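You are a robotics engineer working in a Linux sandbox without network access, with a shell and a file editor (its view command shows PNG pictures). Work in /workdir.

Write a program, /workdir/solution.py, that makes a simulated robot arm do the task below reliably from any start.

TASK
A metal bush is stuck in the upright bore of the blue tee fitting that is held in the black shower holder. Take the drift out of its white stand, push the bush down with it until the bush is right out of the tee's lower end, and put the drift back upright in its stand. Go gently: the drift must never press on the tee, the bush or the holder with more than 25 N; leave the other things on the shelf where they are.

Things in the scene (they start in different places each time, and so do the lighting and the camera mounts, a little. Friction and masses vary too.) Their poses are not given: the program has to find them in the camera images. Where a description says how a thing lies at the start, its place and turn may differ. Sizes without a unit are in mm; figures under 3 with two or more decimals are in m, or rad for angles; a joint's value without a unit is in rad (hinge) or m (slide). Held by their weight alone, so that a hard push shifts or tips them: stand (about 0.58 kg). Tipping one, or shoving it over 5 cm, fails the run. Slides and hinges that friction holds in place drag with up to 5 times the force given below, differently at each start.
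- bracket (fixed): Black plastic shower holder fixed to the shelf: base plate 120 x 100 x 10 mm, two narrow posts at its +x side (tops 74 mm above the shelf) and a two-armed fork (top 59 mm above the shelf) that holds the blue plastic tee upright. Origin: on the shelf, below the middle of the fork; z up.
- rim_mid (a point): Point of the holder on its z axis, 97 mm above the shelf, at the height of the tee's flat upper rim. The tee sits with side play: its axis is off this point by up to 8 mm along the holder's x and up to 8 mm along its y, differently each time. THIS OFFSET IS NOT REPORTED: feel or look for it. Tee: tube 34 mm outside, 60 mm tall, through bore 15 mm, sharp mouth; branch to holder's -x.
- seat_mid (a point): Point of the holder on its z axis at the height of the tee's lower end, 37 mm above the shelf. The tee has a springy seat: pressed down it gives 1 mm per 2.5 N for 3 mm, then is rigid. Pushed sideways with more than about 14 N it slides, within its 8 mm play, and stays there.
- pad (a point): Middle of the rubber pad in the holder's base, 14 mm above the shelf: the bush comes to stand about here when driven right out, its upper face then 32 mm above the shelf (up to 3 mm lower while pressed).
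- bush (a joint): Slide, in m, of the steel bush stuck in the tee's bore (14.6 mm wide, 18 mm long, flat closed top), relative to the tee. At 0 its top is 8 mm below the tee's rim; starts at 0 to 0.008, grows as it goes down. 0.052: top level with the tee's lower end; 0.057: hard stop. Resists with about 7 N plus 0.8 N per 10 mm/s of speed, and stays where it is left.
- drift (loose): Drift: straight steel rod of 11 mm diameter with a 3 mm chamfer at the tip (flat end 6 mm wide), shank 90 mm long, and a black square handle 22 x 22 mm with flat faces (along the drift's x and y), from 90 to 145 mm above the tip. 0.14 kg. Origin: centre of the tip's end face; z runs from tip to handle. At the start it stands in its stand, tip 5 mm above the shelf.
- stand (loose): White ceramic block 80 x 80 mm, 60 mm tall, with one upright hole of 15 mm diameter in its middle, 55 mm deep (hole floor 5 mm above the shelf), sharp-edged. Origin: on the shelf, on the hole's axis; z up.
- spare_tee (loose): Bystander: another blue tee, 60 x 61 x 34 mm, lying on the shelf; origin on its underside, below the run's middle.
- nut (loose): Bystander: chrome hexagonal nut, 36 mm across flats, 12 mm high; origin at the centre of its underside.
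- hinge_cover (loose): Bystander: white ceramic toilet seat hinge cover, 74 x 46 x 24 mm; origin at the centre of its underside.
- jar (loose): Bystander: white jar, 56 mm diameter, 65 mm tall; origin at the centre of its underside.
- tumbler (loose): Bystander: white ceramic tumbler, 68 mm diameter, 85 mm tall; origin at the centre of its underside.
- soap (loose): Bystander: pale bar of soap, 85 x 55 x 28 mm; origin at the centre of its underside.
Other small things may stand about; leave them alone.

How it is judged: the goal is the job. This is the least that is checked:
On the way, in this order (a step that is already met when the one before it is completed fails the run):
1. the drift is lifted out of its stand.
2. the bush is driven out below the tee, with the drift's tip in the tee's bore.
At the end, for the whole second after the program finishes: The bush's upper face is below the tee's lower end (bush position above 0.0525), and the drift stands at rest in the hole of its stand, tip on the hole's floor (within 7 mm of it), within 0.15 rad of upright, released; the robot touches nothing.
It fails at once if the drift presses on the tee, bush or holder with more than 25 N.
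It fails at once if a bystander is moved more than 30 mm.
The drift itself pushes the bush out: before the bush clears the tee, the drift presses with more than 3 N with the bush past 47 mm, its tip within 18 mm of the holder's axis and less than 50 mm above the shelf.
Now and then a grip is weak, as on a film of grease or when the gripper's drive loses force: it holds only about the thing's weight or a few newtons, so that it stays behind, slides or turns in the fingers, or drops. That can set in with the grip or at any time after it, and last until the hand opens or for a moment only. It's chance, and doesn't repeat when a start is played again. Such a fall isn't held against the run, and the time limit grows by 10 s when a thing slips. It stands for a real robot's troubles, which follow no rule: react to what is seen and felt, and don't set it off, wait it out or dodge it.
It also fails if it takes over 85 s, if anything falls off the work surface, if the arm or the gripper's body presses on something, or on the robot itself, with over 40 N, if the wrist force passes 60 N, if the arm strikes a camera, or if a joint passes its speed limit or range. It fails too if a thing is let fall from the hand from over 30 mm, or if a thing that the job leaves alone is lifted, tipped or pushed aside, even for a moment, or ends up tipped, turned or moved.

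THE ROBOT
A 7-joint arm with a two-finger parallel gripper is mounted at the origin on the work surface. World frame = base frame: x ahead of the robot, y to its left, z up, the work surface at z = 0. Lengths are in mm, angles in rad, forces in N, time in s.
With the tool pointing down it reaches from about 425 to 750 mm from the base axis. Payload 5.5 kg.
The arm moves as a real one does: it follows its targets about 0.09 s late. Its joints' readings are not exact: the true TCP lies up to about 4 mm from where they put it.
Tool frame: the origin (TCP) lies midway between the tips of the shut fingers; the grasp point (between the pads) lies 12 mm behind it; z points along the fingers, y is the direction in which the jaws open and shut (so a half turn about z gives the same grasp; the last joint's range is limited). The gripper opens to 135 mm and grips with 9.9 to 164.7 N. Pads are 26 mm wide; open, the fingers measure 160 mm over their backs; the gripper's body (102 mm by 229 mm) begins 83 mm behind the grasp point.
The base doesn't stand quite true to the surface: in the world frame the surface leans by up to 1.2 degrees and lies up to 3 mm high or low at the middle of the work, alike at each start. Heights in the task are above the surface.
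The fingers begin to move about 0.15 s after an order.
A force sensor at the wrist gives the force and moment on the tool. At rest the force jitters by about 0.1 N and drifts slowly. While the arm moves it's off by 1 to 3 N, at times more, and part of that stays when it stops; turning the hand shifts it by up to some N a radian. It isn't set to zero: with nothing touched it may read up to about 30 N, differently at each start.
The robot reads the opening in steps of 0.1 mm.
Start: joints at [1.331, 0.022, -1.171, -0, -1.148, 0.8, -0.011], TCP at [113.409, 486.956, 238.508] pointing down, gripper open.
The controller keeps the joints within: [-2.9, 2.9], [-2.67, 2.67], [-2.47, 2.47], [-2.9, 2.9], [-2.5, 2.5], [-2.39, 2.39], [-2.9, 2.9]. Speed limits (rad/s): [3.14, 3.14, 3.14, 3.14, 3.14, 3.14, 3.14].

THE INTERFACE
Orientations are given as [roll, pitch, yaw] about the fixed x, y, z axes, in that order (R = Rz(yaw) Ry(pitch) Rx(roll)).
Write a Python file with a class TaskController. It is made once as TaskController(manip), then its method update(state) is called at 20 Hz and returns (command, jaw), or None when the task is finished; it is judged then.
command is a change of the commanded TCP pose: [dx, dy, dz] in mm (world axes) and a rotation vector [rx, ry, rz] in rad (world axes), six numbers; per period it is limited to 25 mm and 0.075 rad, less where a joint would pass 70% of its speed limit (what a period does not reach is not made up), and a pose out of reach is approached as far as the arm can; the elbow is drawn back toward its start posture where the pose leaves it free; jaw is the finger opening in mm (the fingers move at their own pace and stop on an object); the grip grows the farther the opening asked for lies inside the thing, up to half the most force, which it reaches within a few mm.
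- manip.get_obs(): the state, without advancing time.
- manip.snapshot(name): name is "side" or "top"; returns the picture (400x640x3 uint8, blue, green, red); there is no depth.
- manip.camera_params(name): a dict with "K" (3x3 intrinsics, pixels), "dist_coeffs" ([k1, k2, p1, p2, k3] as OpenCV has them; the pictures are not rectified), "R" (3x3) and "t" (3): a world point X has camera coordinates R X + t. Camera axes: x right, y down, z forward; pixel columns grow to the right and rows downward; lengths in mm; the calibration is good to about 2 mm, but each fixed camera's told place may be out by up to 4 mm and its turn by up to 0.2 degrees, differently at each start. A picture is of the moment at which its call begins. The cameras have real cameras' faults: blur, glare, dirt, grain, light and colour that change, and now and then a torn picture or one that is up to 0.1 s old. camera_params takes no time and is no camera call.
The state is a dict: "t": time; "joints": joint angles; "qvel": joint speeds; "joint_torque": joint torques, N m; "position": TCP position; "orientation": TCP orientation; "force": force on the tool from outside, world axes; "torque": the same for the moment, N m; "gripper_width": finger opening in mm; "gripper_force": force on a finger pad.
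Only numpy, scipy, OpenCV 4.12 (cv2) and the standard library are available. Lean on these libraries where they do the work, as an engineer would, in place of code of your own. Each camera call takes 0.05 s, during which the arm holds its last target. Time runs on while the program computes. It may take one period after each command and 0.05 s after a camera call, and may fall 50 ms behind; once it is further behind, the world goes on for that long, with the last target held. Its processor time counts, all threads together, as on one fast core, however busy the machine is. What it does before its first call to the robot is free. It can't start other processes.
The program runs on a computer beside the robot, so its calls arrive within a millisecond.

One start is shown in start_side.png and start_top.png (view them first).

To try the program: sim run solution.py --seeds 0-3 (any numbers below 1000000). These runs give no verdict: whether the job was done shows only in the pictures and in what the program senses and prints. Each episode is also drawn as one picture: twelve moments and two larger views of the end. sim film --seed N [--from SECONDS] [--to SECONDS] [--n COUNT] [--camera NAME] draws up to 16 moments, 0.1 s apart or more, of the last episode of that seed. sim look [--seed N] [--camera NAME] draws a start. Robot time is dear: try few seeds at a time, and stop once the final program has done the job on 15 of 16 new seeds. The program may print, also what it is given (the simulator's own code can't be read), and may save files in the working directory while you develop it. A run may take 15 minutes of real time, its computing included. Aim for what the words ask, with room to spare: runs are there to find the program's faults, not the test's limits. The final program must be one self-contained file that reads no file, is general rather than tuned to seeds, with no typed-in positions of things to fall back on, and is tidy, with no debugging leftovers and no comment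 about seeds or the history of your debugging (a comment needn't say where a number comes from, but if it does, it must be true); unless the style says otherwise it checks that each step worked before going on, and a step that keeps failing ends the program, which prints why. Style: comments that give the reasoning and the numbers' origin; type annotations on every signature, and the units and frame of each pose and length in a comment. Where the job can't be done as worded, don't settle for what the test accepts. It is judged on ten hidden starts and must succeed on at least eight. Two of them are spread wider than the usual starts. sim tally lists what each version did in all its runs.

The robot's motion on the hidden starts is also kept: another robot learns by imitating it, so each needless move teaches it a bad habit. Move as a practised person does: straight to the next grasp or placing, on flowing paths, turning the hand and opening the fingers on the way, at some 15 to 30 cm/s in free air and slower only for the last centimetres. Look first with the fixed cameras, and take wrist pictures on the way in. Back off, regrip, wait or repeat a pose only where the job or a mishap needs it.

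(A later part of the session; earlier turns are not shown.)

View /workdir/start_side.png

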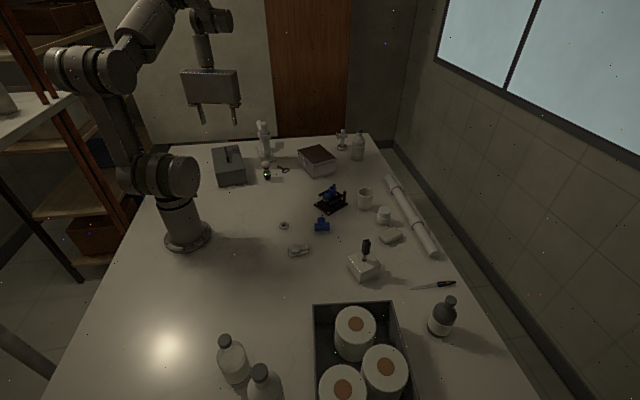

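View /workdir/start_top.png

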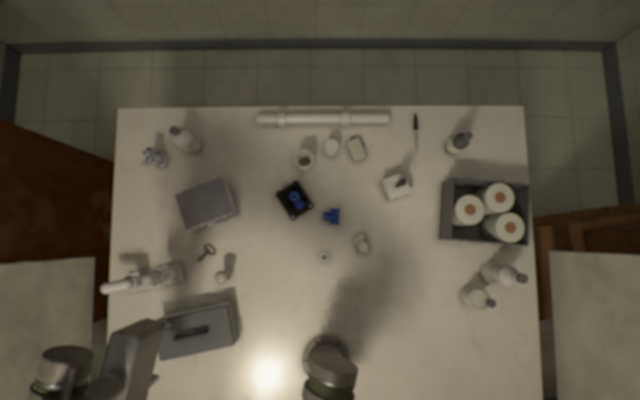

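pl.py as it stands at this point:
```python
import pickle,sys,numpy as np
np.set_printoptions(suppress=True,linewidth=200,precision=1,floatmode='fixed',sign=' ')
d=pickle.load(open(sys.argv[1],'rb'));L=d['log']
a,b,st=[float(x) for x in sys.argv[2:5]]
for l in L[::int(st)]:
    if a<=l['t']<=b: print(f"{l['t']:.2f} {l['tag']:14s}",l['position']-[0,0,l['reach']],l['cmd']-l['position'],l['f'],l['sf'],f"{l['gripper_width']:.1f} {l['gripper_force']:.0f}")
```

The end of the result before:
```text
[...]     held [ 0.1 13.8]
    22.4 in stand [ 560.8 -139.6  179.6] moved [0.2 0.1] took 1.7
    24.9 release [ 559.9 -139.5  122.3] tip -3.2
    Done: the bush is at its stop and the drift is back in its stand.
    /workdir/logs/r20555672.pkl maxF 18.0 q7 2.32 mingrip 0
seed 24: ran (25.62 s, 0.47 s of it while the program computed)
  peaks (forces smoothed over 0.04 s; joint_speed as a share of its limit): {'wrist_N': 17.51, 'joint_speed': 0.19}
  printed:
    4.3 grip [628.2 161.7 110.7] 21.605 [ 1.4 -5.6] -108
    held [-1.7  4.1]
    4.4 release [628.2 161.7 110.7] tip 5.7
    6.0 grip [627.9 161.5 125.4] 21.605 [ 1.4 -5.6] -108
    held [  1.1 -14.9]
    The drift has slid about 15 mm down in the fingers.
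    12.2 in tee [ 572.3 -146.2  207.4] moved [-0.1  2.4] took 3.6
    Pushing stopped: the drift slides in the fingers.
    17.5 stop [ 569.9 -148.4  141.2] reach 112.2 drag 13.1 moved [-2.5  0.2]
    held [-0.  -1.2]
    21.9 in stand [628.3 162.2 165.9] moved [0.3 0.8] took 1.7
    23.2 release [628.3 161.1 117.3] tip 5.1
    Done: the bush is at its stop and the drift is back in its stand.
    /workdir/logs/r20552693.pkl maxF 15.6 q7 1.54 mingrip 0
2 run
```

```bash
cd /workdir; python3 pl.py logs/r20555672.pkl 9.5 18.4 2; echo; python3 pl.py logs/r20490463.pkl 4 10 3;  python3 pl.py logs/r20490463.pkl 10 27 4
```

```bash
cd /workdir; sim film --seed 22 --from 4 --to 25 --n 16 --camera side;  python3 pl.py logs/r20475392.pkl 17.4 29 3
```

```text
9.51 transf/enter/descen [ 681.6  149.7  124.0] [ 0.1 -0.7 -6.6] [ 0.0 -0.2  0.8] [ 0.1  0.0] 21.6 82
9.61 transf/enter/descen [ 678.9  149.1  119.2] [ 2.9 -0.2 -5.2] [ 0.3  0.7 -0.7] [ 0.1  0.0] 21.6 82
9.71 transf/enter/descen [ 679.1  149.2  113.5] [ 2.8 -0.3 -1.5] [-0.3  0.4 -0.6] [ 0.1  0.0] 21.6 82
9.81 transf/enter/descen [ 680.4  149.5  109.7] [ 1.5 -0.6  0.8] [ 0.3 -0.1 -0.6] [ 0.1  0.0] 21.6 82
9.91 transf/enter/descen [ 681.1  149.6  108.1] [ 0.8 -0.7  0.9] [-0.3  0.0 -0.2] [ 0.0  0.0] 21.6 82
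10.01 transf/enter/descen [ 681.7  149.7  108.1] [ 0.2 -0.9 -0.6] [ 0.1 -0.0 -0.3] [ 0.0  0.0] 21.6 82
10.11 transf/enter/descen [ 682.2  149.8  107.6] [-0.3 -1.0 -1.6] [ 0.3  0.0 -0.2] [ 0.0  0.0] 21.6 82
10.21 transf/enter/descen [ 682.5  149.9  106.7] [-0.6 -1.0 -2.2] [ 0.1 -0.1  0.1] [-0.0  0.0] 21.6 82
10.31 transf/enter/descen [ 682.7  150.0  105.5] [-0.8 -1.1 -2.5] [-0.0 -0.3  0.1] [-0.0 -0.0] 21.6 82
10.41 transf/enter/descen [ 682.9  150.0  104.2] [-1.0 -1.1 -2.7] [ 0.3  0.4  0.2] [ 0.1  0.0] 21.6 82
10.51 transf/enter/descen [ 682.4  149.9  102.6] [-0.5 -1.0 -2.6] [-0.2  0.1  0.1] [-0.0 -0.0] 21.6 82
10.61 transf/enter/descen [ 682.2  149.8  101.1] [-0.3 -1.0 -2.6] [-0.1 -0.3  0.1] [ 0.0 -0.0] 21.6 82
10.71 transf/enter/descen [ 682.1  149.8   99.5] [-0.2 -1.0 -2.5] [-0.2 -0.3  0.1] [ 0.0  0.0] 21.6 82
10.81 transf/enter/descen [ 682.0  149.8   98.0] [-0.1 -0.9 -2.5] [ 0.0 -0.0 -0.4] [-0.0 -0.0] 21.6 82
10.91 transf/enter/descen [ 682.0  149.8   96.5] [-0.1 -0.9 -2.5] [-0.2 -0.1 -0.4] [ 0.0  0.0] 21.6 82
11.01 transf/enter/descen [ 681.9  149.8   95.0] [-0.0 -0.9 -2.5] [-0.1  0.0  0.0] [-0.0 -0.0] 21.6 82
11.11 transf/enter/descen [ 681.9  149.8   93.5] [-0.0 -0.9 -2.5] [-0.2 -0.3 -0.5] [ 0.0  0.0] 21.6 82
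11.21 transf/enter/descen [ 681.9  149.8   92.0] [ 0.0 -0.9 -2.5] [-0.0 -0.1 -0.1] [ 0.0 -0.0] 21.6 82
11.31 transf/enter/descen [ 681.9  149.8   90.5] [ 0.0 -0.9 -2.5] [-0.2  0.1  0.2] [ 0.0  0.0] 21.6 82
11.41 transf/enter/descen [ 681.9  149.8   89.0] [ 0.0 -1.0 -2.5] [-0.1  0.3 -0.1] [ 0.0  0.0] 21.6 82
11.51 transf/enter/descen [ 681.9  149.8   87.5] [ 0.0 -1.0 -2.5] [ 0.2  0.5  0.3] [-0.0  0.2] 21.6 82
11.61 transf/enter/descen [ 682.0  149.4   86.2] [-0.2 -0.5 -2.7] [-0.4  0.0  2.7] [-0.3  0.4] 21.6 82
11.71 transf/enter/lean [ 682.1  149.2   85.1] [-0.5 -0.1 -0.7] [-0.6  0.6  4.5] [-0.7  0.7] 21.6 82
11.81 transf/enter/lean [ 682.1  149.2   85.2] [-0.6  0.1 -0.8] [-0.2  0.7  4.5] [-0.5  0.8] 21.6 82
11.91 transf/enter/lean [ 682.0  149.2   85.3] [-0.5  0.4 -1.1] [ 0.3  0.6  4.3] [ 0.1  0.9] 21.6 82
12.01 transf/enter/hop [ 681.9  149.2   85.3] [-0.4  0.5  1.2] [ 0.3  0.7  4.1] [ 0.3  0.8] 21.6 82
12.11 transf/enter/hop [ 681.9  149.1   85.3] [-0.4  0.5  4.5] [ 0.6  0.6  4.4] [ 0.4  0.8] 21.6 82
12.21 transf/enter/hop [ 682.8  149.3   87.0] [-0.5  2.5  2.8] [-0.1 -0.9  0.3] [-0.7 -0.8] 21.6 82
12.31 transf/enter/hop [ 682.3  149.2   90.6] [ 1.1  5.4 -0.8] [-0.5 -1.5  1.0] [-0.2 -0.4] 21.6 82
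12.41 transf/enter/hop/settle/wait [ 682.1  151.1   92.3] [ 1.3  3.6 -2.5] [-1.1 -2.2  0.5] [-1.3 -2.2] 21.6 82
12.51 transf/enter/hop/settle/until [ 682.3  152.3   91.7] [ 1.2  2.4 -1.8] [-2.4 -4.1  1.3] [-2.5 -4.6] 21.6 82
12.61 transf/enter/hop/settle/until [ 682.4  152.6   91.1] [ 1.0  2.1 -1.2] [-2.5 -5.0  1.1] [-3.1 -5.2] 21.6 82
12.71 transf/enter/hop/settle/until [ 682.5  152.6   90.9] [ 1.0  2.1 -1.0] [-2.8 -4.7  1.6] [-3.2 -5.0] 21.6 82
12.81 transf/enter/hop/settle/until [ 682.5  152.6   90.8] [ 1.0  2.1 -1.0] [-2.8 -4.8  1.4] [-3.1 -5.2] 21.6 82
12.91 transf/enter/descen [ 682.5  152.6   90.8] [ 0.8  1.7 -1.8] [-2.7 -4.8  1.2] [-3.1 -5.2] 21.6 82
13.01 transf/enter/descen [ 682.5  152.6   90.8] [ 0.4  1.0 -3.3] [-2.7 -4.8  1.4] [-3.2 -5.2] 21.6 82
13.11 transf/enter/descen [ 682.5  152.6   90.8] [-0.1  0.3 -4.7] [-3.0 -4.7  1.7] [-3.2 -5.2] 21.6 82
13.21 transf/enter/descen [ 681.8  152.5   88.9] [ 0.5 -0.3 -4.3] [-1.0 -4.3  1.9] [-0.3 -4.4] 21.6 82
13.31 transf/enter/lean [ 682.3  152.6   85.0] [-0.3 -1.2 -1.0] [-1.5 -5.0  5.2] [-2.0 -5.3] 21.6 82
13.41 transf/enter/lean [ 682.4  152.6   84.1] [-0.8 -1.9  0.5] [-2.9 -5.3  8.2] [-3.2 -5.5] 21.6 82
13.51 transf/enter/lean [ 682.1  152.5   84.3] [-0.8 -2.5  0.6] [-2.2 -5.0  5.9] [-2.0 -5.3] 21.6 82
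13.61 transf/enter/lean [ 681.9  152.5   84.6] [-0.8 -3.3  0.4] [-1.3 -5.0  5.1] [-1.4 -5.1] 21.6 82
13.71 transf/enter/lean [ 681.7  152.1   84.8] [-0.8 -3.6  0.1] [-0.9 -3.8  4.4] [-0.8 -3.9] 21.6 82
13.81 transf/enter/hop [ 681.7  150.8   85.0] [-0.9 -2.7  0.3] [-0.4 -0.9  4.4] [-0.4 -1.0] 21.6 82
13.91 transf/enter/hop [ 681.7  149.7   85.4] [-0.9 -1.6  3.6] [-0.2  0.1  3.9] [-0.1  0.8] 21.6 82
14.01 transf/enter/hop [ 681.8  149.0   85.5] [-1.2 -3.2  4.0] [-0.2  0.5  3.9] [-0.2  0.8] 21.6 82
14.11 transf/enter/hop [ 682.2  147.3   86.1] [-1.8 -4.3  3.4] [ 0.2  1.0  1.2] [ 0.2  0.7] 21.6 82
14.21 transf/enter/hop/sweep [ 681.9  144.1   87.7] [-1.4 -0.7  1.8] [-0.4  3.4 -0.8] [-0.0  4.5] 21.6 82
14.31 transf/enter/hop/sweep [ 681.3  143.5   88.2] [-0.1  4.6  1.3] [ 0.6  5.9 -2.2] [ 0.8  6.3] 21.6 82
14.41 transf/enter/hop/sweep [ 681.1  143.7   90.6] [ 0.6  7.1 -1.1] [-0.3  3.8 -1.7] [-0.3  5.1] 21.6 82
14.51 drive_/push    [ 680.8  145.9   93.9] [ 0.9  4.9 -5.1] [ 0.2  0.7  1.0] [ 0.1  0.8] 21.6 82
14.61 drive_/push    [ 681.2  147.2   93.2] [ 0.5  3.6 -6.0] [-0.2  0.2 -0.4] [ 0.0  0.0] 21.6 82
14.71 drive_/push    [ 681.3  148.2   92.0] [ 0.4  2.6 -6.3] [-0.0 -0.3 -0.5] [ 0.0  0.0] 21.6 82
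14.81 drive_/push    [ 681.2  149.0   91.3] [ 0.4  1.8 -7.0] [ 0.8  0.2  0.4] [ 0.3  0.1] 21.6 82
14.91 drive_/push    [ 680.8  149.6   88.9] [ 0.9  1.2 -6.2] [-0.1  0.2  0.1] [-0.0  0.0] 21.6 82
15.01 drive_/push    [ 681.5  150.1   79.9] [ 0.2  0.7 -4.7] [-0.5 -0.7  2.7] [-0.4 -0.2] 21.6 82
15.11 drive_/push    [ 681.7  150.3   77.8] [-0.2  0.4 -3.6] [-1.9 -0.9 12.9] [-1.8 -0.7] 21.6 82
15.21 drive_/push    [ 681.8  150.4   76.1] [-0.5  0.2 -3.2] [-1.9 -0.9 13.1] [-2.1 -0.8] 21.6 82
15.31 drive_/push    [ 681.9  150.4   74.3] [-0.9  0.1 -3.4] [-2.1 -0.8 13.5] [-2.2 -0.9] 21.6 82
15.41 drive_/push    [ 682.0  150.5   71.5] [-1.4 -0.1 -3.2] [-2.8 -1.1 15.3] [-2.4 -1.1] 21.6 82
15.51 drive_/push    [ 682.1  150.5   68.0] [-1.9 -0.3 -2.1] [-2.6 -1.3 15.8] [-2.5 -1.5] 21.6 82
15.61 drive_/push    [ 682.3  150.5   64.2] [-2.4 -0.7 -0.8] [-2.4 -2.3 15.5] [-2.2 -2.0] 21.6 82
15.71 drive_/push    [ 682.1  150.5   61.2] [-2.5 -0.9 -0.3] [-1.6 -2.4 15.0] [-1.3 -2.2] 21.6 82
15.81 drive_/push    [ 682.0  150.5   58.8] [-2.5 -1.3 -0.4] [-1.1 -2.2 14.9] [-0.9 -2.4] 21.6 82
15.91 drive_/push    [ 681.8  150.5   55.8] [-2.4 -1.5  0.0] [ 0.1  0.3  2.3] [ 0.1  0.1] 22.5 0
16.01 drive_/regrip/wait [ 680.5  150.2   52.2] [-1.1 -1.2  2.4] [-0.2  0.0  0.8] [-0.1  0.1] 22.9 0
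16.11 drive_/regrip/wait [ 679.9  150.1   51.8] [-0.4 -1.1  2.8] [ 0.1 -0.6  0.9] [-0.0 -0.1] 22.9 0
16.21 drive_/regrip/wait [ 679.7  150.8   53.2] [-0.2 -1.8  1.4] [ 0.1  0.1  1.5] [ 0.0  0.1] 28.9 0
16.31 drive_/regrip/wait [ 679.5  150.8   54.1] [-0.0 -1.8  0.5] [-0.1 -0.2  0.5] [-0.1 -0.1] 21.5 82
16.41 drive_/push    [ 679.4  150.8   59.2] [ 0.1 -1.8 -1.4] [-0.4 -0.1 -0.1] [-0.0 -0.0] 21.5 82
16.51 drive_/push    [ 679.4  150.8   58.6] [ 0.0 -1.8 -2.4] [-0.3 -0.2  1.5] [-0.1 -0.0] 21.5 82
16.61 drive_/push    [ 679.4  150.8   57.4] [ 0.0 -1.8 -2.7] [-0.6 -0.1  4.1] [-0.4  0.0] 21.5 82
16.71 drive_/push    [ 679.4  150.8   56.2] [-0.0 -1.8 -2.8] [-1.2  0.2  8.2] [-0.9  0.1] 21.5 82
16.81 drive_/push    [ 679.6  150.5   55.6] [-0.4 -1.4 -3.0] [-1.4  0.5 12.3] [-1.8  0.7] 21.5 82
16.91 drive_/push    [ 679.6  150.5   54.9] [-0.6 -1.2 -3.2] [-1.6  0.8 12.2] [-1.7  0.8] 21.5 82
17.01 drive_/push    [ 679.5  150.4   54.1] [-0.7 -1.1 -4.1] [-1.6  0.8 12.6] [-1.6  0.8] 21.5 82
17.11 drive_/push    [ 679.5  150.4   52.8] [-0.8 -1.0 -5.2] [-1.6  0.4 13.9] [-1.5  0.8] 21.5 82
17.21 drive_/push    [ 679.4  150.4   50.8] [-0.9 -1.0 -5.7] [-1.5 -0.1 14.3] [-1.4  0.3] 21.5 82
17.31 drive_/push    [ 679.4  150.4   48.4] [-1.0 -1.0 -5.8] [-1.1 -0.3 14.2] [-1.1 -0.2] 21.5 82
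17.41 drive_/push    [ 679.4  150.4   46.0] [-1.1 -1.0 -5.9] [-0.6 -1.5 15.0] [-0.8 -0.9] 21.5 82
17.51 drive_/push    [ 679.4  150.4   43.6] [-1.2 -1.1 -6.0] [-0.5 -2.1 15.2] [-0.6 -1.5] 21.5 82
17.61 drive_/push    [ 679.4  150.4   41.1] [-1.2 -1.4 -5.9] [-0.0 -3.1 16.5] [-0.5 -2.3] 21.5 82
17.71 drive_/push    [ 679.4  150.2   38.9] [-1.3 -1.7 -5.6] [-0.3 -3.7 17.1] [-0.4 -2.5] 21.5 82
17.81 drive_/push    [ 679.5  149.8   36.9] [-1.4 -1.4 -5.6] [-0.4 -2.6 17.3] [-0.4 -1.7] 21.5 82
17.91 drive_/push    [ 679.6  149.5   35.0] [-1.6 -1.3 -5.5] [-0.1 -2.9 17.4] [-0.4 -1.5] 21.5 82
18.01 transf/carry   [ 679.6  149.3   29.0] [-1.6 -1.2  1.1] [ 0.4 -2.7 18.3] [-0.4 -1.5] 21.5 82
18.11 transf/carry   [ 679.5  149.1   28.5] [-1.5 -1.0  4.3] [ 1.1 -2.5 14.3] [ 0.8 -1.1] 21.5 82
18.21 transf/carry   [ 679.7  149.1   29.6] [-1.7 -1.0 11.6] [ 0.7 -3.2  2.5] [-0.5 -2.0] 21.5 82
18.31 transf/carry   [ 679.0  149.0   36.9] [-1.0 -0.9 19.6] [ 1.0 -0.4 -3.3] [ 1.3 -0.2] 21.5 82

4.12 transf/carry/wait [ 517.0  168.9    5.7] [-0.3 -0.2 -0.7] [-2.1 -4.6 -7.8] [-0.4  0.4] 21.9 81
4.27 transf/carry   [ 517.0  168.9    5.7] [-0.3 -0.2 -0.5] [-2.3 -4.5 -8.4] [-0.5  0.6] 24.9 0
4.42 transf/carry   [ 517.0  168.9    5.7] [-0.3 -0.2  5.0] [-2.1 -4.5 -8.2] [-0.4  0.5] 25.0 0
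4.57 transf/carry   [ 518.3  169.3    8.5] [-1.7 -0.6 21.7] [ -2.0  -4.4 -10.0] [-0.4  0.6] 25.0 0
4.72 transf/carry   [ 517.3  168.9   28.6] [-0.7 -0.2 34.5] [-2.4 -4.8 -9.4] [-0.6  0.6] 25.0 0
4.87 transf/carry   [ 518.1  168.9   62.0] [-1.1 -0.8 37.2] [-1.8 -3.5 -7.3] [-0.4  0.6] 25.0 0
5.02 grip_a/releas/until [ 519.5  168.1   98.7] [-1.8 -1.4 10.8] [-1.8 -4.1 -3.7] [-0.5  0.5] 13.1 0
5.17 grip_a/releas/until [ 519.3  167.1  108.0] [-1.6 -0.4  1.5] [-2.6 -4.2 -8.5] [-0.5  0.6] 16.5 0
5.32 grip_a/sweep   [ 518.2  166.8  108.3] [-0.5  0.5  1.1] [-2.2 -4.3 -8.8] [-0.5  0.6] 43.4 0
5.47 grip_a/sweep   [ 518.2  166.8  108.6] [-0.4  2.1 -5.3] [-2.2 -4.4 -8.5] [-0.5  0.6] 49.8 0
5.62 grip_a/sweep   [ 516.7  166.3  104.1] [  1.1   2.6 -21.2] [-2.9 -4.7 -6.3] [-0.7  0.5] 49.9 0
5.77 grip_a/sweep   [ 515.5  166.1   80.3] [  2.2   2.8 -28.9] [-2.9 -4.6 -7.3] [-0.5  0.6] 50.1 0
5.92 grip_a/sweep   [ 515.5  166.2   49.4] [  2.3   2.7 -26.8] [-2.7 -4.7 -8.7] [-0.4  0.6] 50.1 0
6.07 grip_a/sweep   [ 516.0  166.5   24.6] [  1.7   2.4 -17.0] [-3.1 -4.0 -9.1] [-0.6  0.6] 50.1 0
6.22 grip_a/sweep   [ 517.9  167.8   11.7] [-0.2  1.1 -6.7] [-2.4 -4.6 -9.1] [-0.5  0.5] 50.1 0
6.37 grip_a/settle/until [ 517.9  168.5    7.6] [-0.2  0.4 -2.6] [-2.4 -4.6 -8.8] [-0.5  0.6] 50.1 0
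6.52 grip_a/grip    [ 517.9  168.8    6.5] [-0.2  0.0 -1.5] [-0.1  0.0  1.5] [-0.0 -0.0] 50.1 0
6.67 grip_a/grip    [ 517.9  168.9    5.9] [-0.2 -0.0 -0.9] [-0.0 -0.4  1.6] [ 0.0 -0.0] 50.1 0
6.82 grip_a/grip    [ 517.9  168.9    5.7] [-0.2 -0.1 -0.7] [ 0.2 -0.2  1.5] [-0.0 -0.0] 33.5 0
6.97 transf/carry   [ 518.0  169.0    5.6] [-0.2 -0.1 -0.5] [ 0.8  0.0  1.3] [ 0.3  0.3] 21.6 82
7.12 transf/carry   [ 518.0  169.0    5.6] [-0.2 -0.1  5.1] [ 0.3 -0.1  1.2] [ 0.0  0.2] 21.6 82
7.27 transf/regrip/wait [ 518.0  169.0    5.6] [-0.3 -0.1  1.0] [ 0.8 -0.3  1.1] [ 0.8 -0.2] 21.9 22
7.42 transf/regrip/wait [ 518.0  169.0    5.6] [-0.2 -0.1  1.0] [ 0.1 -0.4  1.4] [-0.0  0.0] 28.6 0
7.57 transf/carry   [ 518.0  169.0    5.6] [-0.3 -0.1  1.1] [ 0.5 -0.1  1.6] [ 0.5 -0.1] 21.5 82
7.72 transf/carry   [ 518.4  169.1    6.0] [-0.6 -0.2  6.3] [-0.7 -1.0 -0.4] [-0.5 -0.9] 21.5 82
7.87 transf/carry   [ 519.2  169.3   13.0] [-1.4 -0.4 18.9] [-0.3 -0.8 -0.8] [-0.3 -0.6] 21.5 82
8.02 transf/carry   [ 518.2  168.9   32.8] [-0.4  0.0 31.9] [-0.2  0.1 -0.3] [-0.1  0.0] 21.5 82
8.17 transf/carry   [ 518.9  168.9   66.5] [-0.8 -0.7 34.1] [ 0.4  0.5 -0.2] [ 0.0  0.0] 21.5 82
8.32 transf/carry   [ 519.7  169.0  103.4] [ 2.5 -8.6 22.8] [ 0.1  0.2  1.2] [-0.1  0.0] 21.5 82
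8.47 transf/carry   [ 524.2  161.9  130.8] [  8.9 -22.4   6.1] [-0.3  0.8  1.3] [-0.2  0.5] 21.5 82
8.62 transf/carry   [ 532.9  138.3  139.6] [ 17.4 -31.5  -1.6] [-1.3  1.8  1.0] [-0.5  0.3] 21.5 82
8.77 transf/carry   [ 550.5  104.6  140.5] [ 19.3 -34.9  -2.5] [-0.3  0.6 -0.2] [-0.0  0.1] 21.5 82
8.92 transf/carry   [ 569.9   68.0  140.4] [ 19.4 -35.5  -2.4] [ 0.4 -0.5  0.1] [-0.0  0.1] 21.5 82
9.07 transf/carry   [ 589.5   31.0  140.5] [ 19.2 -35.6  -2.5] [ 0.0 -0.6 -0.0] [-0.0  0.0] 21.5 82
9.22 transf/carry   [608.9  -5.6 140.6] [ 16.9 -31.4  -2.6] [ 1.0  0.4  1.2] [ 0.1 -0.1] 21.5 82
9.37 transf/carry   [625.3 -36.8 140.5] [ 11.2 -20.8  -2.5] [ 0.7 -1.6  0.2] [ 0.2 -0.3] 21.5 82
9.52 transf/carry   [635.9 -56.3 140.0] [ 4.7 -8.9 -2.0] [ 1.5 -0.9  0.2] [ 0.2 -0.3] 21.5 82
9.67 transf/carry/settle/wait [640.0 -63.7 139.2] [ 0.8 -2.0 -1.2] [ 0.4 -0.5 -0.2] [ 0.1 -0.2] 21.5 82
9.82 transf/enter/descen [640.6 -64.8 138.9] [-0.1 -0.8 -2.2] [-0.2 -0.0 -0.1] [-0.0  0.0] 21.5 82
10.02 transf/enter/descen [640.9 -65.2 138.9] [-0.8 -0.4 -6.9] [ 0.1 -0.1 -0.1] [-0.0  0.0] 21.5 82
10.22 transf/enter/descen [640.1 -65.1 126.3] [-0.2 -0.3 -8.2] [ 0.5  1.0 -0.3] [ 0.1  0.0] 21.5 82
10.42 transf/enter/descen [640.9 -65.3 113.8] [-1.1 -0.2 -5.7] [ 0.0  0.2 -0.7] [ 0.0  0.0] 21.5 82
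10.62 transf/enter/descen [640.2 -65.2 105.9] [-0.4 -0.3 -4.0] [-0.3 -0.3 -0.0] [-0.0  0.0] 21.5 82
10.82 transf/enter/descen [640.1 -65.2 101.2] [-0.2 -0.3 -2.6] [ 0.0 -0.0  0.4] [-0.0  0.0] 21.5 82
11.02 transf/enter/descen [640.0 -65.2  98.2] [-0.2 -0.3 -2.6] [-0.2  0.2 -0.2] [-0.0  0.0] 21.5 82
11.22 transf/enter/lean [640.1 -65.2  95.6] [-0.3 -0.3 -0.8] [-0.4 -0.2  4.0] [-0.5 -0.1] 21.5 82
11.42 transf/enter/lean [640.0 -65.2  95.5] [-0.3 -0.3 -0.9] [-0.0 -0.3  4.4] [-0.1 -0.2] 21.5 82
11.62 transf/enter/hop [640.0 -65.2  95.5] [-0.2 -0.3  4.5] [ 0.3 -0.2  4.6] [ 0.2 -0.3] 21.5 82
11.82 transf/enter/hop [640.7 -65.2  98.6] [ 0.9  5.4  1.4] [ 0.4 -0.2 -0.4] [-0.1  0.0] 21.5 82
12.02 transf/enter/hop/settle/until [641.1 -61.8 102.6] [ 0.5  2.1 -2.6] [-0.2  0.0  0.0] [-0.1  0.1] 21.5 82
12.22 transf/enter/hop/settle/until [641.0 -60.2 102.0] [ 0.7  0.5 -2.0] [-0.2 -0.2 -0.0] [-0.0  0.0] 21.5 82
12.42 transf/enter/descen [640.8 -59.4 100.7] [ 0.9 -0.3 -3.0] [-0.2 -0.3 -0.0] [-0.0  0.0] 21.5 82
12.62 transf/enter/descen [641.5 -59.3 100.6] [ 0.2 -0.5 -5.9] [ 0.3 -0.3  0.9] [ 0.0  0.0] 21.5 82
12.82 transf/enter/lean [641.1 -59.2  95.6] [ 0.4 -0.5 -1.1] [-0.7 -0.1  4.1] [-0.9  0.1] 21.5 82
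13.02 transf/enter/lean [641.2 -59.2  94.6] [-0.6 -0.4  0.3] [-1.0  0.1  6.1] [-1.3  0.2] 21.5 82
13.22 transf/enter/hop [641.0 -59.2  94.3] [-0.6 -0.4  4.5] [-0.4 -0.4 10.1] [-0.2 -0.4] 21.5 82
13.42 transf/enter/hop [641.0 -59.2  94.3] [-2.3 -9.0  4.5] [-0.3 -0.1 10.0] [-0.2 -0.3] 21.5 82
13.62 transf/enter/hop/settle/wait [640.3 -65.7  94.3] [-2.3 -5.5  4.5] [  0.2   2.2  12.4] [ 0.1  3.0] 21.5 82
13.82 transf/enter/hop/settle/until [640.3 -66.6  94.3] [-2.2 -4.6  4.5] [  0.1   2.8  12.5] [ 0.1  3.1] 21.5 82
14.02 transf/enter/hop/settle/until [640.3 -66.6  94.3] [-2.2 -4.6  4.5] [  0.1   2.6  12.6] [ 0.1  3.1] 21.5 82
14.22 transf/enter/lean [640.3 -66.6  94.3] [-2.1 -3.4  5.4] [-0.0  2.8 12.4] [ 0.1  3.1] 21.5 82
14.42 transf/enter/hop [640.3 -66.6  94.3] [-1.8 -2.0  5.7] [  0.1   2.8  12.4] [ 0.1  3.1] 21.5 82
14.62 transf/enter/hop [641.9 -66.0  95.4] [ 3.8  1.9  3.4] [-1.8 -0.2  4.2] [-1.7 -0.3] 21.5 82
14.82 transf/enter/descen [646.1 -63.9  97.4] [-0.3 -0.3  0.7] [ 0.0  0.1  0.1] [-0.0 -0.0] 21.5 82
15.02 transf/enter/descen [645.9 -63.9  97.7] [-0.2 -0.3 -2.7] [-0.2 -0.1 -0.3] [-0.0  0.0] 21.5 82
15.22 transf/enter/descen [645.7 -63.8  97.3] [ 0.1 -0.3 -5.3] [ 0.6 -0.4  0.6] [ 0.2  0.0] 21.5 82
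15.42 transf/enter/lean [645.5 -63.8  94.3] [-0.3 -0.4  0.5] [-1.4 -0.3 13.5] [-1.4 -0.1] 21.5 82
15.62 transf/enter/hop [645.5 -63.8  94.3] [-1.1 -0.4  1.8] [-1.2 -0.0 13.5] [-1.4 -0.0] 21.5 82
15.82 transf/enter/hop [645.5 -63.8  94.4] [-3.1 -0.9  4.4] [-1.1  0.1 10.4] [-1.6  0.2] 21.5 82
16.02 transf/enter/hop [640.9 -63.3  96.0] [-6.9 -3.5  2.9] [ 1.2  0.4  3.1] [ 0.7 -0.1] 21.5 82
16.22 transf/enter/hop/settle/until [634.7 -64.1  97.6] [-0.7 -2.7  1.2] [ 0.0 -0.3 -0.1] [-0.1  0.0] 21.5 82
16.42 transf/enter/descen [634.3 -65.6  98.7] [-0.3 -1.1 -1.4] [ 0.1  0.3 -0.0] [-0.1  0.0] 21.5 82
16.62 transf/enter/descen [634.2 -66.3  96.8] [-0.2 -0.4 -2.4] [-0.2  0.5  1.6] [-0.1  0.3] 21.5 82
16.82 transf/enter/lean [634.2 -66.4  95.1] [-0.5 -0.1 -0.5] [-0.6  0.5  5.3] [-0.5  0.5] 21.5 82
17.02 transf/enter/hop [634.0 -66.4  95.4] [-0.3 -0.1 -0.5] [ 0.0  0.3  4.6] [ 0.1  0.2] 21.5 82
17.22 transf/enter/hop [634.0 -66.4  95.6] [-0.0 -0.2  4.3] [ 0.1  0.1  2.9] [ 0.0  0.3] 21.5 82
17.42 transf/enter/hop [635.5 -66.8 102.1] [ 8.0 -2.9 -2.2] [-1.7  0.6  0.3] [-0.6  0.2] 21.5 82
17.62 transf/enter/hop/settle/wait [643.4 -69.4 101.6] [ 0.6 -0.5 -1.7] [ 0.6 -0.3 -0.0] [ 0.1 -0.0] 21.5 82
17.82 transf/enter/descen [643.7 -69.5 100.7] [ 0.2 -0.3 -3.7] [-0.0 -0.1  0.0] [-0.0  0.0] 21.5 82
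18.02 transf/enter/descen [643.5 -69.5  99.8] [ 0.4 -0.4 -5.9] [-0.3  0.2  0.0] [ 0.0  0.0] 21.5 82
18.22 transf/enter/lean [643.4 -69.5  94.8] [ 0.2 -0.3 -0.2] [-1.2 -0.3  4.5] [-1.1  0.0] 21.5 82
18.42 transf/enter/lean [643.4 -69.6  94.7] [-0.8 -0.2  0.4] [-0.8  0.1  6.7] [-1.0  0.1] 21.5 82
18.62 transf/enter/hop [643.5 -69.6  94.2] [-1.0  0.1  4.6] [-1.1 -0.2 10.8] [-1.3 -0.0] 21.5 82
18.82 transf/enter/hop [642.7 -69.4  95.0] [-6.6  8.0  3.8] [ 2.6 -1.9  5.3] [ 1.3 -1.1] 21.5 82
19.02 transf/enter/hop/settle/wait [636.6 -63.6  96.9] [-0.8  2.6  2.0] [-0.2 -0.4  1.2] [-0.0 -0.2] 21.5 82
19.22 transf/enter/descen [636.0 -61.6  98.2] [-0.2  0.6 -0.9] [-0.2  0.1  0.1] [-0.0  0.0] 21.5 82
19.42 transf/enter/descen [636.1 -60.9  96.6] [-0.3 -0.2 -2.3] [-0.2 -0.5  1.7] [-0.2 -0.4] 21.5 82
19.62 transf/enter/lean [636.1 -60.8  95.6] [-0.5 -0.7 -1.0] [-0.2 -0.6  4.1] [-0.2 -0.7] 21.5 82
19.82 transf/enter/hop [636.0 -60.8  95.4] [-0.4 -1.0  1.4] [ 0.2 -1.0  4.4] [ 0.0 -0.9] 21.5 82
20.02 transf/enter/hop [636.6 -60.8  96.6] [ 0.5  0.5  3.4] [-0.3 -0.2  1.3] [-0.3  0.0] 21.5 82
20.22 transf/enter/hop [638.3 -57.6 102.6] [ 4.8  2.6 -2.6] [-0.7  0.0  0.4] [-0.3  0.1] 21.5 82
20.42 transf/enter/hop/settle/until [642.6 -54.6 101.5] [ 0.5 -0.3 -1.5] [-0.2  0.1 -0.3] [-0.0  0.0] 21.5 82
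20.62 transf/enter/descen [643.0 -54.5 100.7] [ 0.1 -0.4 -3.8] [-0.0 -0.4 -0.1] [-0.0  0.0] 21.5 82
20.82 transf/enter/descen [642.6 -54.4  99.7] [ 0.5 -0.5 -5.8] [ 0.1 -0.4 -0.3] [ 0.1  0.0] 21.5 82
21.02 transf/enter/lean [642.7 -54.4  94.7] [ 0.2 -0.5 -0.3] [-0.7 -0.2  3.9] [-1.0  0.1] 21.5 82
21.22 transf/enter/lean [642.6 -54.4  94.4] [-0.5 -0.5  0.1] [-0.3 -0.3  5.9] [-0.5 -0.1] 21.5 82
21.42 transf/enter/hop [642.8 -54.4  93.7] [-0.7 -0.7  4.7] [-1.2 -0.1  8.1] [-1.3  0.0] 21.5 82
21.62 transf/enter/hop [642.7 -54.9  93.7] [ -4.2 -13.7   4.7] [-1.2  3.0  8.3] [-1.5  2.2] 21.5 82
21.82 transf/enter/hop [640.9 -68.8  95.3] [-4.3 -7.2  3.1] [ 0.9 -0.2  4.4] [ 0.5  0.8] 21.5 82
22.02 transf/enter/hop/settle/until [637.5 -73.9  96.8] [-0.9 -2.0  1.7] [-0.2 -0.1  0.0] [-0.1 -0.0] 21.5 82
22.22 transf/enter/descen [636.7 -75.2  98.0] [-0.1 -0.7 -1.8] [ 0.1 -0.3  0.0] [ 0.1  0.0] 21.5 82
22.42 transf/enter/descen [636.7 -75.7  95.5] [-0.1 -0.2 -2.3] [ 0.2 -0.1 -0.3] [-0.0  0.0] 21.5 82
22.62 transf/enter/descen [636.7 -75.8  92.6] [-0.1 -0.1 -2.5] [-0.2  0.0  0.2] [-0.1  0.0] 21.5 82
22.82 drive_/push    [636.7 -75.8  89.7] [-0.1 -0.1 -2.5] [-0.0 -0.1  0.2] [-0.0  0.0] 21.5 82
23.02 drive_/push    [636.7 -75.8  86.7] [-0.1 -0.1 -2.5] [-0.1 -0.1 -0.0] [ 0.0  0.0] 21.5 82
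23.22 drive_/push    [636.7 -75.8  83.7] [-0.1 -0.1 -2.5] [-0.1 -0.0  0.0] [-0.0  0.0] 21.5 82
23.42 drive_/push    [636.7 -75.8  80.7] [-0.1 -0.1 -2.5] [-0.2  0.1  0.1] [-0.0  0.0] 21.5 82
23.62 drive_/push    [636.7 -75.8  77.7] [-0.1 -0.1 -2.5] [-0.2  0.1  0.4] [-0.0  0.0] 21.5 82
23.82 drive_/push    [636.7 -75.8  74.7] [-0.1 -0.1 -2.5] [-0.1  0.1  0.0] [-0.0  0.0] 21.5 82
24.02 drive_/push    [636.7 -75.8  71.7] [-0.1 -0.1 -2.5] [-0.2 -0.4  0.3] [-0.0  0.0] 21.5 82
24.22 drive_/push    [636.7 -75.8  68.7] [-0.1 -0.1 -2.5] [-0.3 -0.0 -0.1] [-0.0  0.0] 21.5 82
24.42 drive_/push    [636.7 -75.9  65.7] [-0.1 -0.1 -2.5] [-0.1 -0.1  1.8] [-0.1 -0.1] 21.5 82
24.62 drive_/push    [636.9 -75.9  77.5] [-0.8 -0.0 -3.0] [-2.2  0.1 16.5] [-2.6  0.1] 21.5 82
24.82 drive_/push    [636.7 -75.9  77.4] [-1.4 -0.1 -3.2] [-2.0  0.1 18.6] [-2.3 -0.1] 21.5 82
25.02 drive_/push    [636.5 -75.9  77.3] [-1.7 -0.2 -3.5] [-1.6 -0.5 19.8] [-1.8 -0.4] 21.5 82
25.22 drive_/push    [636.4 -75.8  77.3] [-1.9 -0.3 -3.7] [-1.4 -0.8 20.8] [-1.5 -0.6] 21.5 82
25.42 drive_/sweep   [636.3 -75.8  78.0] [-1.9 -0.3  7.0] [-1.3  0.4  2.5] [-1.3  0.4] 21.5 82
25.62 drive_/enter/descen [635.1 -75.6 100.5] [-0.6 -0.5  0.0] [-0.1 -0.3 -0.0] [ 0.1  0.0] 21.5 82
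25.82 drive_/enter/descen [635.1 -75.6 101.4] [-0.6 -0.5 -3.9] [ 0.1 -0.1 -0.6] [ 0.1 -0.0] 21.5 82
26.02 drive_/enter/descen [635.0 -76.1 101.4] [-0.6 -0.0 -6.9] [ 0.2 -0.1 -0.4] [ 0.0 -0.0] 21.5 82
26.22 drive_/enter/descen [634.3 -76.1  97.2] [ 0.2 -0.0 -5.7] [ 0.3 -0.2 -0.4] [ 0.2 -0.1] 21.5 82
26.42 drive_/enter/lean [634.5 -76.2  93.5] [-0.5 -0.1 -0.2] [-0.9 -0.3 14.4] [-1.5 -0.3] 21.5 82
26.62 drive_/enter/lean [634.5 -76.2  93.6] [-1.7 -0.4  1.0] [-1.0 -0.4 14.0] [-1.5 -0.3] 21.5 82
26.82 drive_/enter/hop [634.0 -76.5  93.5] [-1.0  0.2  4.6] [ 0.7 -0.2 15.5] [ 0.8 -0.0] 21.5 82
```

```text
picture: /workdir/pics/part_0_22.png
17.47 transf/carry/wait [ 632.6  213.1   29.0] [-1.4 -5.1  1.0] [-0.9 -0.7 16.5] [-1.2 -0.9] 21.8 82
17.62 transf/carry/wait [ 632.5  213.0   29.0] [-1.3 -5.1  1.0] [ 0.1 -0.6 18.0] [ 0.3 -0.6] 21.8 82
17.77 transf/carry   [ 631.4  212.1   28.5] [-0.2 -4.2  1.6] [-0.2 -0.2  0.8] [-0.2 -0.0] 24.9 0
17.92 transf/carry   [ 631.2  210.0   28.4] [ 0.1 -2.1  7.8] [-0.5 -0.4  0.9] [-0.1 -0.1] 25.0 0
18.07 transf/carry   [ 631.7  208.8   36.4] [-0.4 -0.9 20.1] [ 0.6  0.1  0.7] [-0.1 -0.0] 25.0 0
18.22 transf/carry   [ 631.8  208.3   59.9] [-0.6 -0.4 28.4] [-0.3  0.6  0.3] [-0.0 -0.0] 25.0 0
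18.37 transf/carry   [ 632.4  208.3   95.4] [-1.2 -0.4 22.6] [-0.1 -0.1  1.2] [-0.0 -0.0] 20.6 0
18.52 grip_a/releas/until [ 630.7  207.6  122.2] [ 0.5  0.3 -4.1] [-0.4 -0.1  4.9] [-0.2 -0.1] 12.4 0
18.67 grip_a/releas/until [ 630.7  207.7  121.1] [ 0.5  0.3 -3.1] [ 0.1  0.2  1.6] [-0.1 -0.0] 24.6 0
18.82 grip_a/sweep   [ 631.1  207.8  119.4] [ 1.3  0.6 -2.4] [ 0.4 -0.1  2.1] [-0.0 -0.0] 47.7 0
18.97 grip_a/sweep   [ 631.9  208.1  117.4] [  0.5   0.3 -11.5] [ 0.5  0.4  0.9] [ 0.0 -0.0] 49.9 0
19.12 grip_a/sweep   [ 632.1  208.2  104.3] [  0.4   0.2 -23.5] [-0.1 -0.4  3.2] [ 0.1 -0.0] 50.1 0
19.27 grip_a/sweep   [ 632.5  208.5   75.0] [ -0.1  -0.1 -22.6] [ 1.4  0.2  0.9] [ 0.0  0.0] 50.1 0
19.42 grip_a/sweep   [ 631.7  208.4   47.5] [  0.7   0.0 -11.9] [ 0.6 -0.2  0.0] [ 0.0 -0.0] 50.1 0
19.57 grip_a/sweep   [ 631.5  208.4   33.0] [ 0.9  0.0 -1.0] [ 0.2  0.4  0.3] [ 0.0  0.0] 50.1 0
19.72 grip_a/settle/wait [ 632.2  208.6   31.8] [ 0.2 -0.2  0.2] [ 0.4 -0.0  1.9] [-0.0 -0.0] 50.1 0
19.87 grip_a/grip    [ 632.8  208.8   32.7] [-0.4 -0.4 -0.7] [ 0.2 -0.1  1.3] [-0.0  0.0] 50.1 0
20.02 grip_a/grip    [ 633.1  208.9   32.8] [-0.7 -0.5 -0.8] [-0.2 -0.1  1.5] [ 0.0 -0.0] 39.5 0
20.17 grip_a/grip/until [ 633.2  208.9   32.8] [-0.8 -0.5 -0.8] [-0.7 -0.1  1.2] [-0.1 -0.1] 24.6 0
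20.32 transf/carry   [ 633.1  208.9   32.7] [-0.7 -0.5  2.0] [-3.0 -0.3  1.7] [-2.6 -0.2] 21.6 82
20.47 transf/carry   [ 633.0  208.9   33.4] [-0.6 -0.4 16.7] [-2.4 -0.2 -2.6] [-1.9  0.1] 21.6 82
20.62 transf/carry   [ 633.3  208.9   51.4] [-0.8 -0.5 27.7] [ 0.2  0.8 -1.3] [-0.5  1.4] 21.6 82
20.77 transf/carry   [ 633.8  208.9   84.2] [-1.4 -0.5 26.7] [-1.0  2.0 -1.4] [-2.2  1.9] 21.6 82
20.92 transf/carry   [ 633.0  208.4  118.2] [-0.6 -0.7 13.4] [ 0.8 -0.6  1.0] [-0.0  0.1] 21.6 82
21.07 transf/carry   [ 631.8  206.7  137.0] [-0.5 -7.8  0.9] [ 0.1  0.9  1.1] [-0.0  0.2] 21.6 82
21.22 transf/carry   [ 633.2  196.9  139.5] [ -4.3 -21.5  -1.5] [ 1.3  2.0  0.9] [ 0.2  0.5] 21.6 82
21.37 transf/carry   [ 628.3  170.7  138.0] [ -3.4 -31.9   0.0] [-0.6  0.8  0.4] [-0.0  0.4] 21.6 82
21.52 transf/carry   [ 624.6  133.0  138.2] [ -4.1 -35.9  -0.2] [-0.9  0.3  0.3] [ 0.1  0.1] 21.6 82
21.67 transf/carry   [ 620.1   91.5  138.3] [ -4.1 -36.3  -0.3] [-1.2  0.7 -0.7] [ 0.0 -0.0] 21.6 82
21.82 transf/carry   [ 615.5   49.7  138.4] [ -4.0 -36.2  -0.4] [-0.5  0.3 -1.0] [ 0.0 -0.0] 21.6 82
21.97 transf/carry   [ 610.9    8.0  138.4] [ -3.8 -35.4  -0.4] [-0.2 -0.1 -1.0] [ 0.0 -0.1] 21.6 82
22.12 transf/carry   [606.5 -32.1 138.5] [ -2.8 -27.6  -2.1] [-0.3 -1.7  0.3] [ 0.0 -0.3] 21.6 82
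22.27 transf/carry   [603.1 -62.9 135.6] [ -1.3 -14.4 -12.9] [-0.6 -1.7  0.5] [-0.1 -0.6] 21.6 82
22.42 transf/carry   [601.7 -78.5 120.9] [ -0.4  -3.5 -15.3] [ 0.3 -0.7  0.1] [-0.0 -0.4] 21.6 82
22.57 transf/carry   [601.0 -81.6 104.9] [ 0.3 -0.4 -3.9] [-0.2  0.0 -1.6] [-0.0 -0.1] 21.6 82
22.72 transf/carry/settle/wait [601.2 -81.6 101.4] [ 0.1 -0.4 -0.4] [-0.2  0.0 -0.6] [ 0.0 -0.0] 21.6 82
22.92 transf/enter/descen [601.4 -81.6 101.6] [-0.1 -0.4 -4.0] [-0.5 -0.0  0.6] [-0.1  0.0] 21.6 82
23.07 transf/enter/descen [601.5 -81.6  97.3] [-0.2 -0.4 -9.5] [-0.1 -0.0  0.7] [-0.0 -0.0] 21.6 82
23.22 transf/enter/descen [601.1 -81.6  87.1] [ 0.2 -0.4 -9.3] [-0.4  0.4 -0.1] [ 0.0 -0.0] 21.6 82
23.37 transf/enter/descen [600.5 -81.5  77.1] [ 0.8 -0.5 -6.6] [ 0.1  0.2 -0.4] [-0.0 -0.0] 21.6 82
23.52 transf/enter/descen [600.1 -81.5  70.1] [ 1.2 -0.5 -4.4] [ 0.1 -0.2  0.2] [ 0.0 -0.0] 21.6 82
23.67 transf/enter/descen [599.9 -81.4  65.6] [ 1.4 -0.6 -2.6] [-0.5  0.2 -0.1] [ 0.0 -0.0] 21.6 82
23.82 transf/enter/descen [600.6 -81.6  63.1] [ 0.6 -0.4 -2.4] [ 0.2  0.1  0.1] [ 0.0 -0.1] 21.6 82
23.97 transf/enter/lean [601.1 -81.6  61.8] [-0.5 -0.2 -0.3] [-1.6  0.4 10.2] [-2.1  0.5] 21.6 82
24.12 transf/enter/lean [600.9 -81.6  62.2] [-0.5 -0.2 -1.5] [-0.7  0.1  1.6] [-0.5  0.1] 21.6 82
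24.27 transf/enter/hop [601.2 -81.7  62.0] [-1.0 -0.1  1.1] [-1.5  0.4  6.8] [-1.5  0.3] 21.6 82
24.42 transf/enter/hop [601.2 -81.6  62.0] [-0.9  0.2  4.4] [-1.4  0.3  3.4] [-1.2  0.1] 21.6 82
24.57 transf/enter/hop [603.1 -81.9  65.0] [-0.2  5.6  1.4] [-0.1 -1.0 -0.4] [ 0.0 -0.6] 21.6 82
24.72 transf/enter/hop/settle/wait [604.1 -78.3  69.1] [-1.2  2.1 -2.6] [ 0.0  0.1  0.4] [-0.0  0.1] 21.6 82
24.87 transf/enter/hop/settle/until [604.3 -77.0  69.5] [-1.4  0.8 -3.1] [-0.3  0.1  0.1] [-0.1 -0.0] 21.6 82
25.02 transf/enter/hop/settle/until [603.8 -76.3  68.1] [-1.0  0.1 -1.7] [ 0.2 -0.1  0.0] [-0.0 -0.0] 21.6 82
25.17 transf/enter/descen [603.2 -75.9  67.3] [-0.3 -0.4 -4.3] [ 0.1  0.1  0.0] [-0.0 -0.0] 21.6 82
25.32 transf/enter/descen [603.1 -75.7  66.8] [-0.2 -0.5 -6.8] [ 0.6 -0.2  1.3] [ 0.4 -0.1] 21.6 82
25.47 transf/enter/descen [602.4 -75.6  62.7] [ 0.5 -0.6 -5.2] [ 0.2 -0.5  0.2] [ 0.1  0.0] 21.6 82
25.62 transf/enter/lean [602.6 -75.6  61.6] [-0.8 -0.2  0.0] [-2.2  0.9 23.4] [-2.8  1.1] 21.6 82
25.77 transf/enter/lean [602.6 -75.6  61.6] [-1.9  0.2  0.9] [-1.4  1.1 23.8] [-2.0  0.9] 21.6 82
25.92 transf/enter/hop [602.3 -75.2  61.5] [-1.6 -0.1  4.5] [ 1.4 -1.0 24.7] [ 1.3 -1.6] 21.6 82
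26.07 transf/enter/hop [602.2 -75.2  61.7] [-1.9 -5.4  4.4] [ 2.5 -1.6 18.1] [ 2.8 -2.0] 21.6 82
26.22 transf/enter/hop [601.6 -78.0  61.8] [-1.9 -9.7  4.3] [  0.2   2.4  14.9] [ 0.4  3.0] 21.6 82
26.37 transf/enter/hop/settle/wait [600.8 -83.0  61.8] [-1.1 -4.7  4.3] [ 0.0  1.2  8.8] [ 0.2  1.7] 21.6 82
26.52 transf/enter/hop/settle/until [600.8 -83.3  61.8] [-1.1 -4.4  4.3] [ 0.2  1.4  7.8] [ 0.2  1.8] 21.6 82
26.67 transf/enter/hop/settle/until [600.8 -83.4  61.8] [-1.1 -4.4  4.3] [ 0.2  1.3  7.8] [ 0.2  1.7] 21.6 82
26.82 transf/enter/lean [600.8 -83.4  61.8] [-1.0 -4.1  4.6] [ 0.0  1.3  7.9] [ 0.2  1.7] 21.6 82
26.97 transf/enter/lean [600.8 -83.4  61.8] [-0.9 -3.0  5.4] [ 0.1  1.5  7.7] [ 0.2  1.7] 21.6 82
27.12 transf/enter/lean [600.5 -83.3  62.6] [-0.6 -3.0  3.6] [-0.3 -0.3  0.2] [-0.0  0.0] 21.6 82
27.27 transf/enter/lean [599.9 -83.9  63.1] [ 0.0 -2.4  1.9] [ 0.0  0.1 -0.2] [-0.0 -0.0] 21.6 82
27.42 transf/enter/lean [599.7 -85.1  63.1] [ 0.2 -1.2  0.7] [-0.2 -0.2  0.1] [ 0.0 -0.0] 21.6 82
27.57 transf/enter/lean [599.7 -85.7  63.2] [ 0.3 -0.6 -0.6] [-1.1 -0.1 -0.9] [-0.4  0.0] 21.6 82
27.72 transf/enter/lean [599.9 -85.9  64.5] [ 0.0 -0.4 -3.0] [-0.1 -0.2 -0.1] [-0.0 -0.0] 21.6 82
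27.87 transf/enter/lean [599.0 -85.8  63.8] [ 0.8 -0.5 -3.5] [-1.6  0.1  0.3] [-0.5  0.0] 21.6 82
28.02 transf/enter/lean [599.4 -85.9  61.5] [ 0.4 -0.4 -2.5] [-0.3  0.1  0.5] [-0.1 -0.1] 21.6 82
28.17 transf/enter/lean [599.2 -85.9  59.9] [ 0.1 -0.9 -1.9] [-0.8 -0.7  1.5] [-1.0 -0.8] 21.6 82
28.32 transf/enter/lean [599.0 -86.5  58.5] [-0.2 -0.6 -1.6] [-0.7 -0.4  0.1] [-0.8 -0.4] 21.6 82
28.47 transf/enter/lean [598.9 -86.8  57.2] [-0.3 -0.4 -1.6] [-0.8 -0.6  0.1] [-0.5 -0.2] 21.6 82
28.62 transf/enter/lean [598.8 -86.9  56.0] [-0.2 -0.3 -1.6] [-0.3 -0.4  0.1] [-0.3 -0.2] 21.6 82
28.77 transf/enter/lean [598.7 -86.9  54.8] [-0.1 -0.3 -1.6] [-0.2 -0.2  0.2] [-0.2 -0.1] 21.6 82
28.92 lower/descen   [598.6 -86.9  53.3] [-0.0 -0.4 -4.9] [-0.3 -0.2  0.4] [-0.1 -0.1] 21.6 82
```

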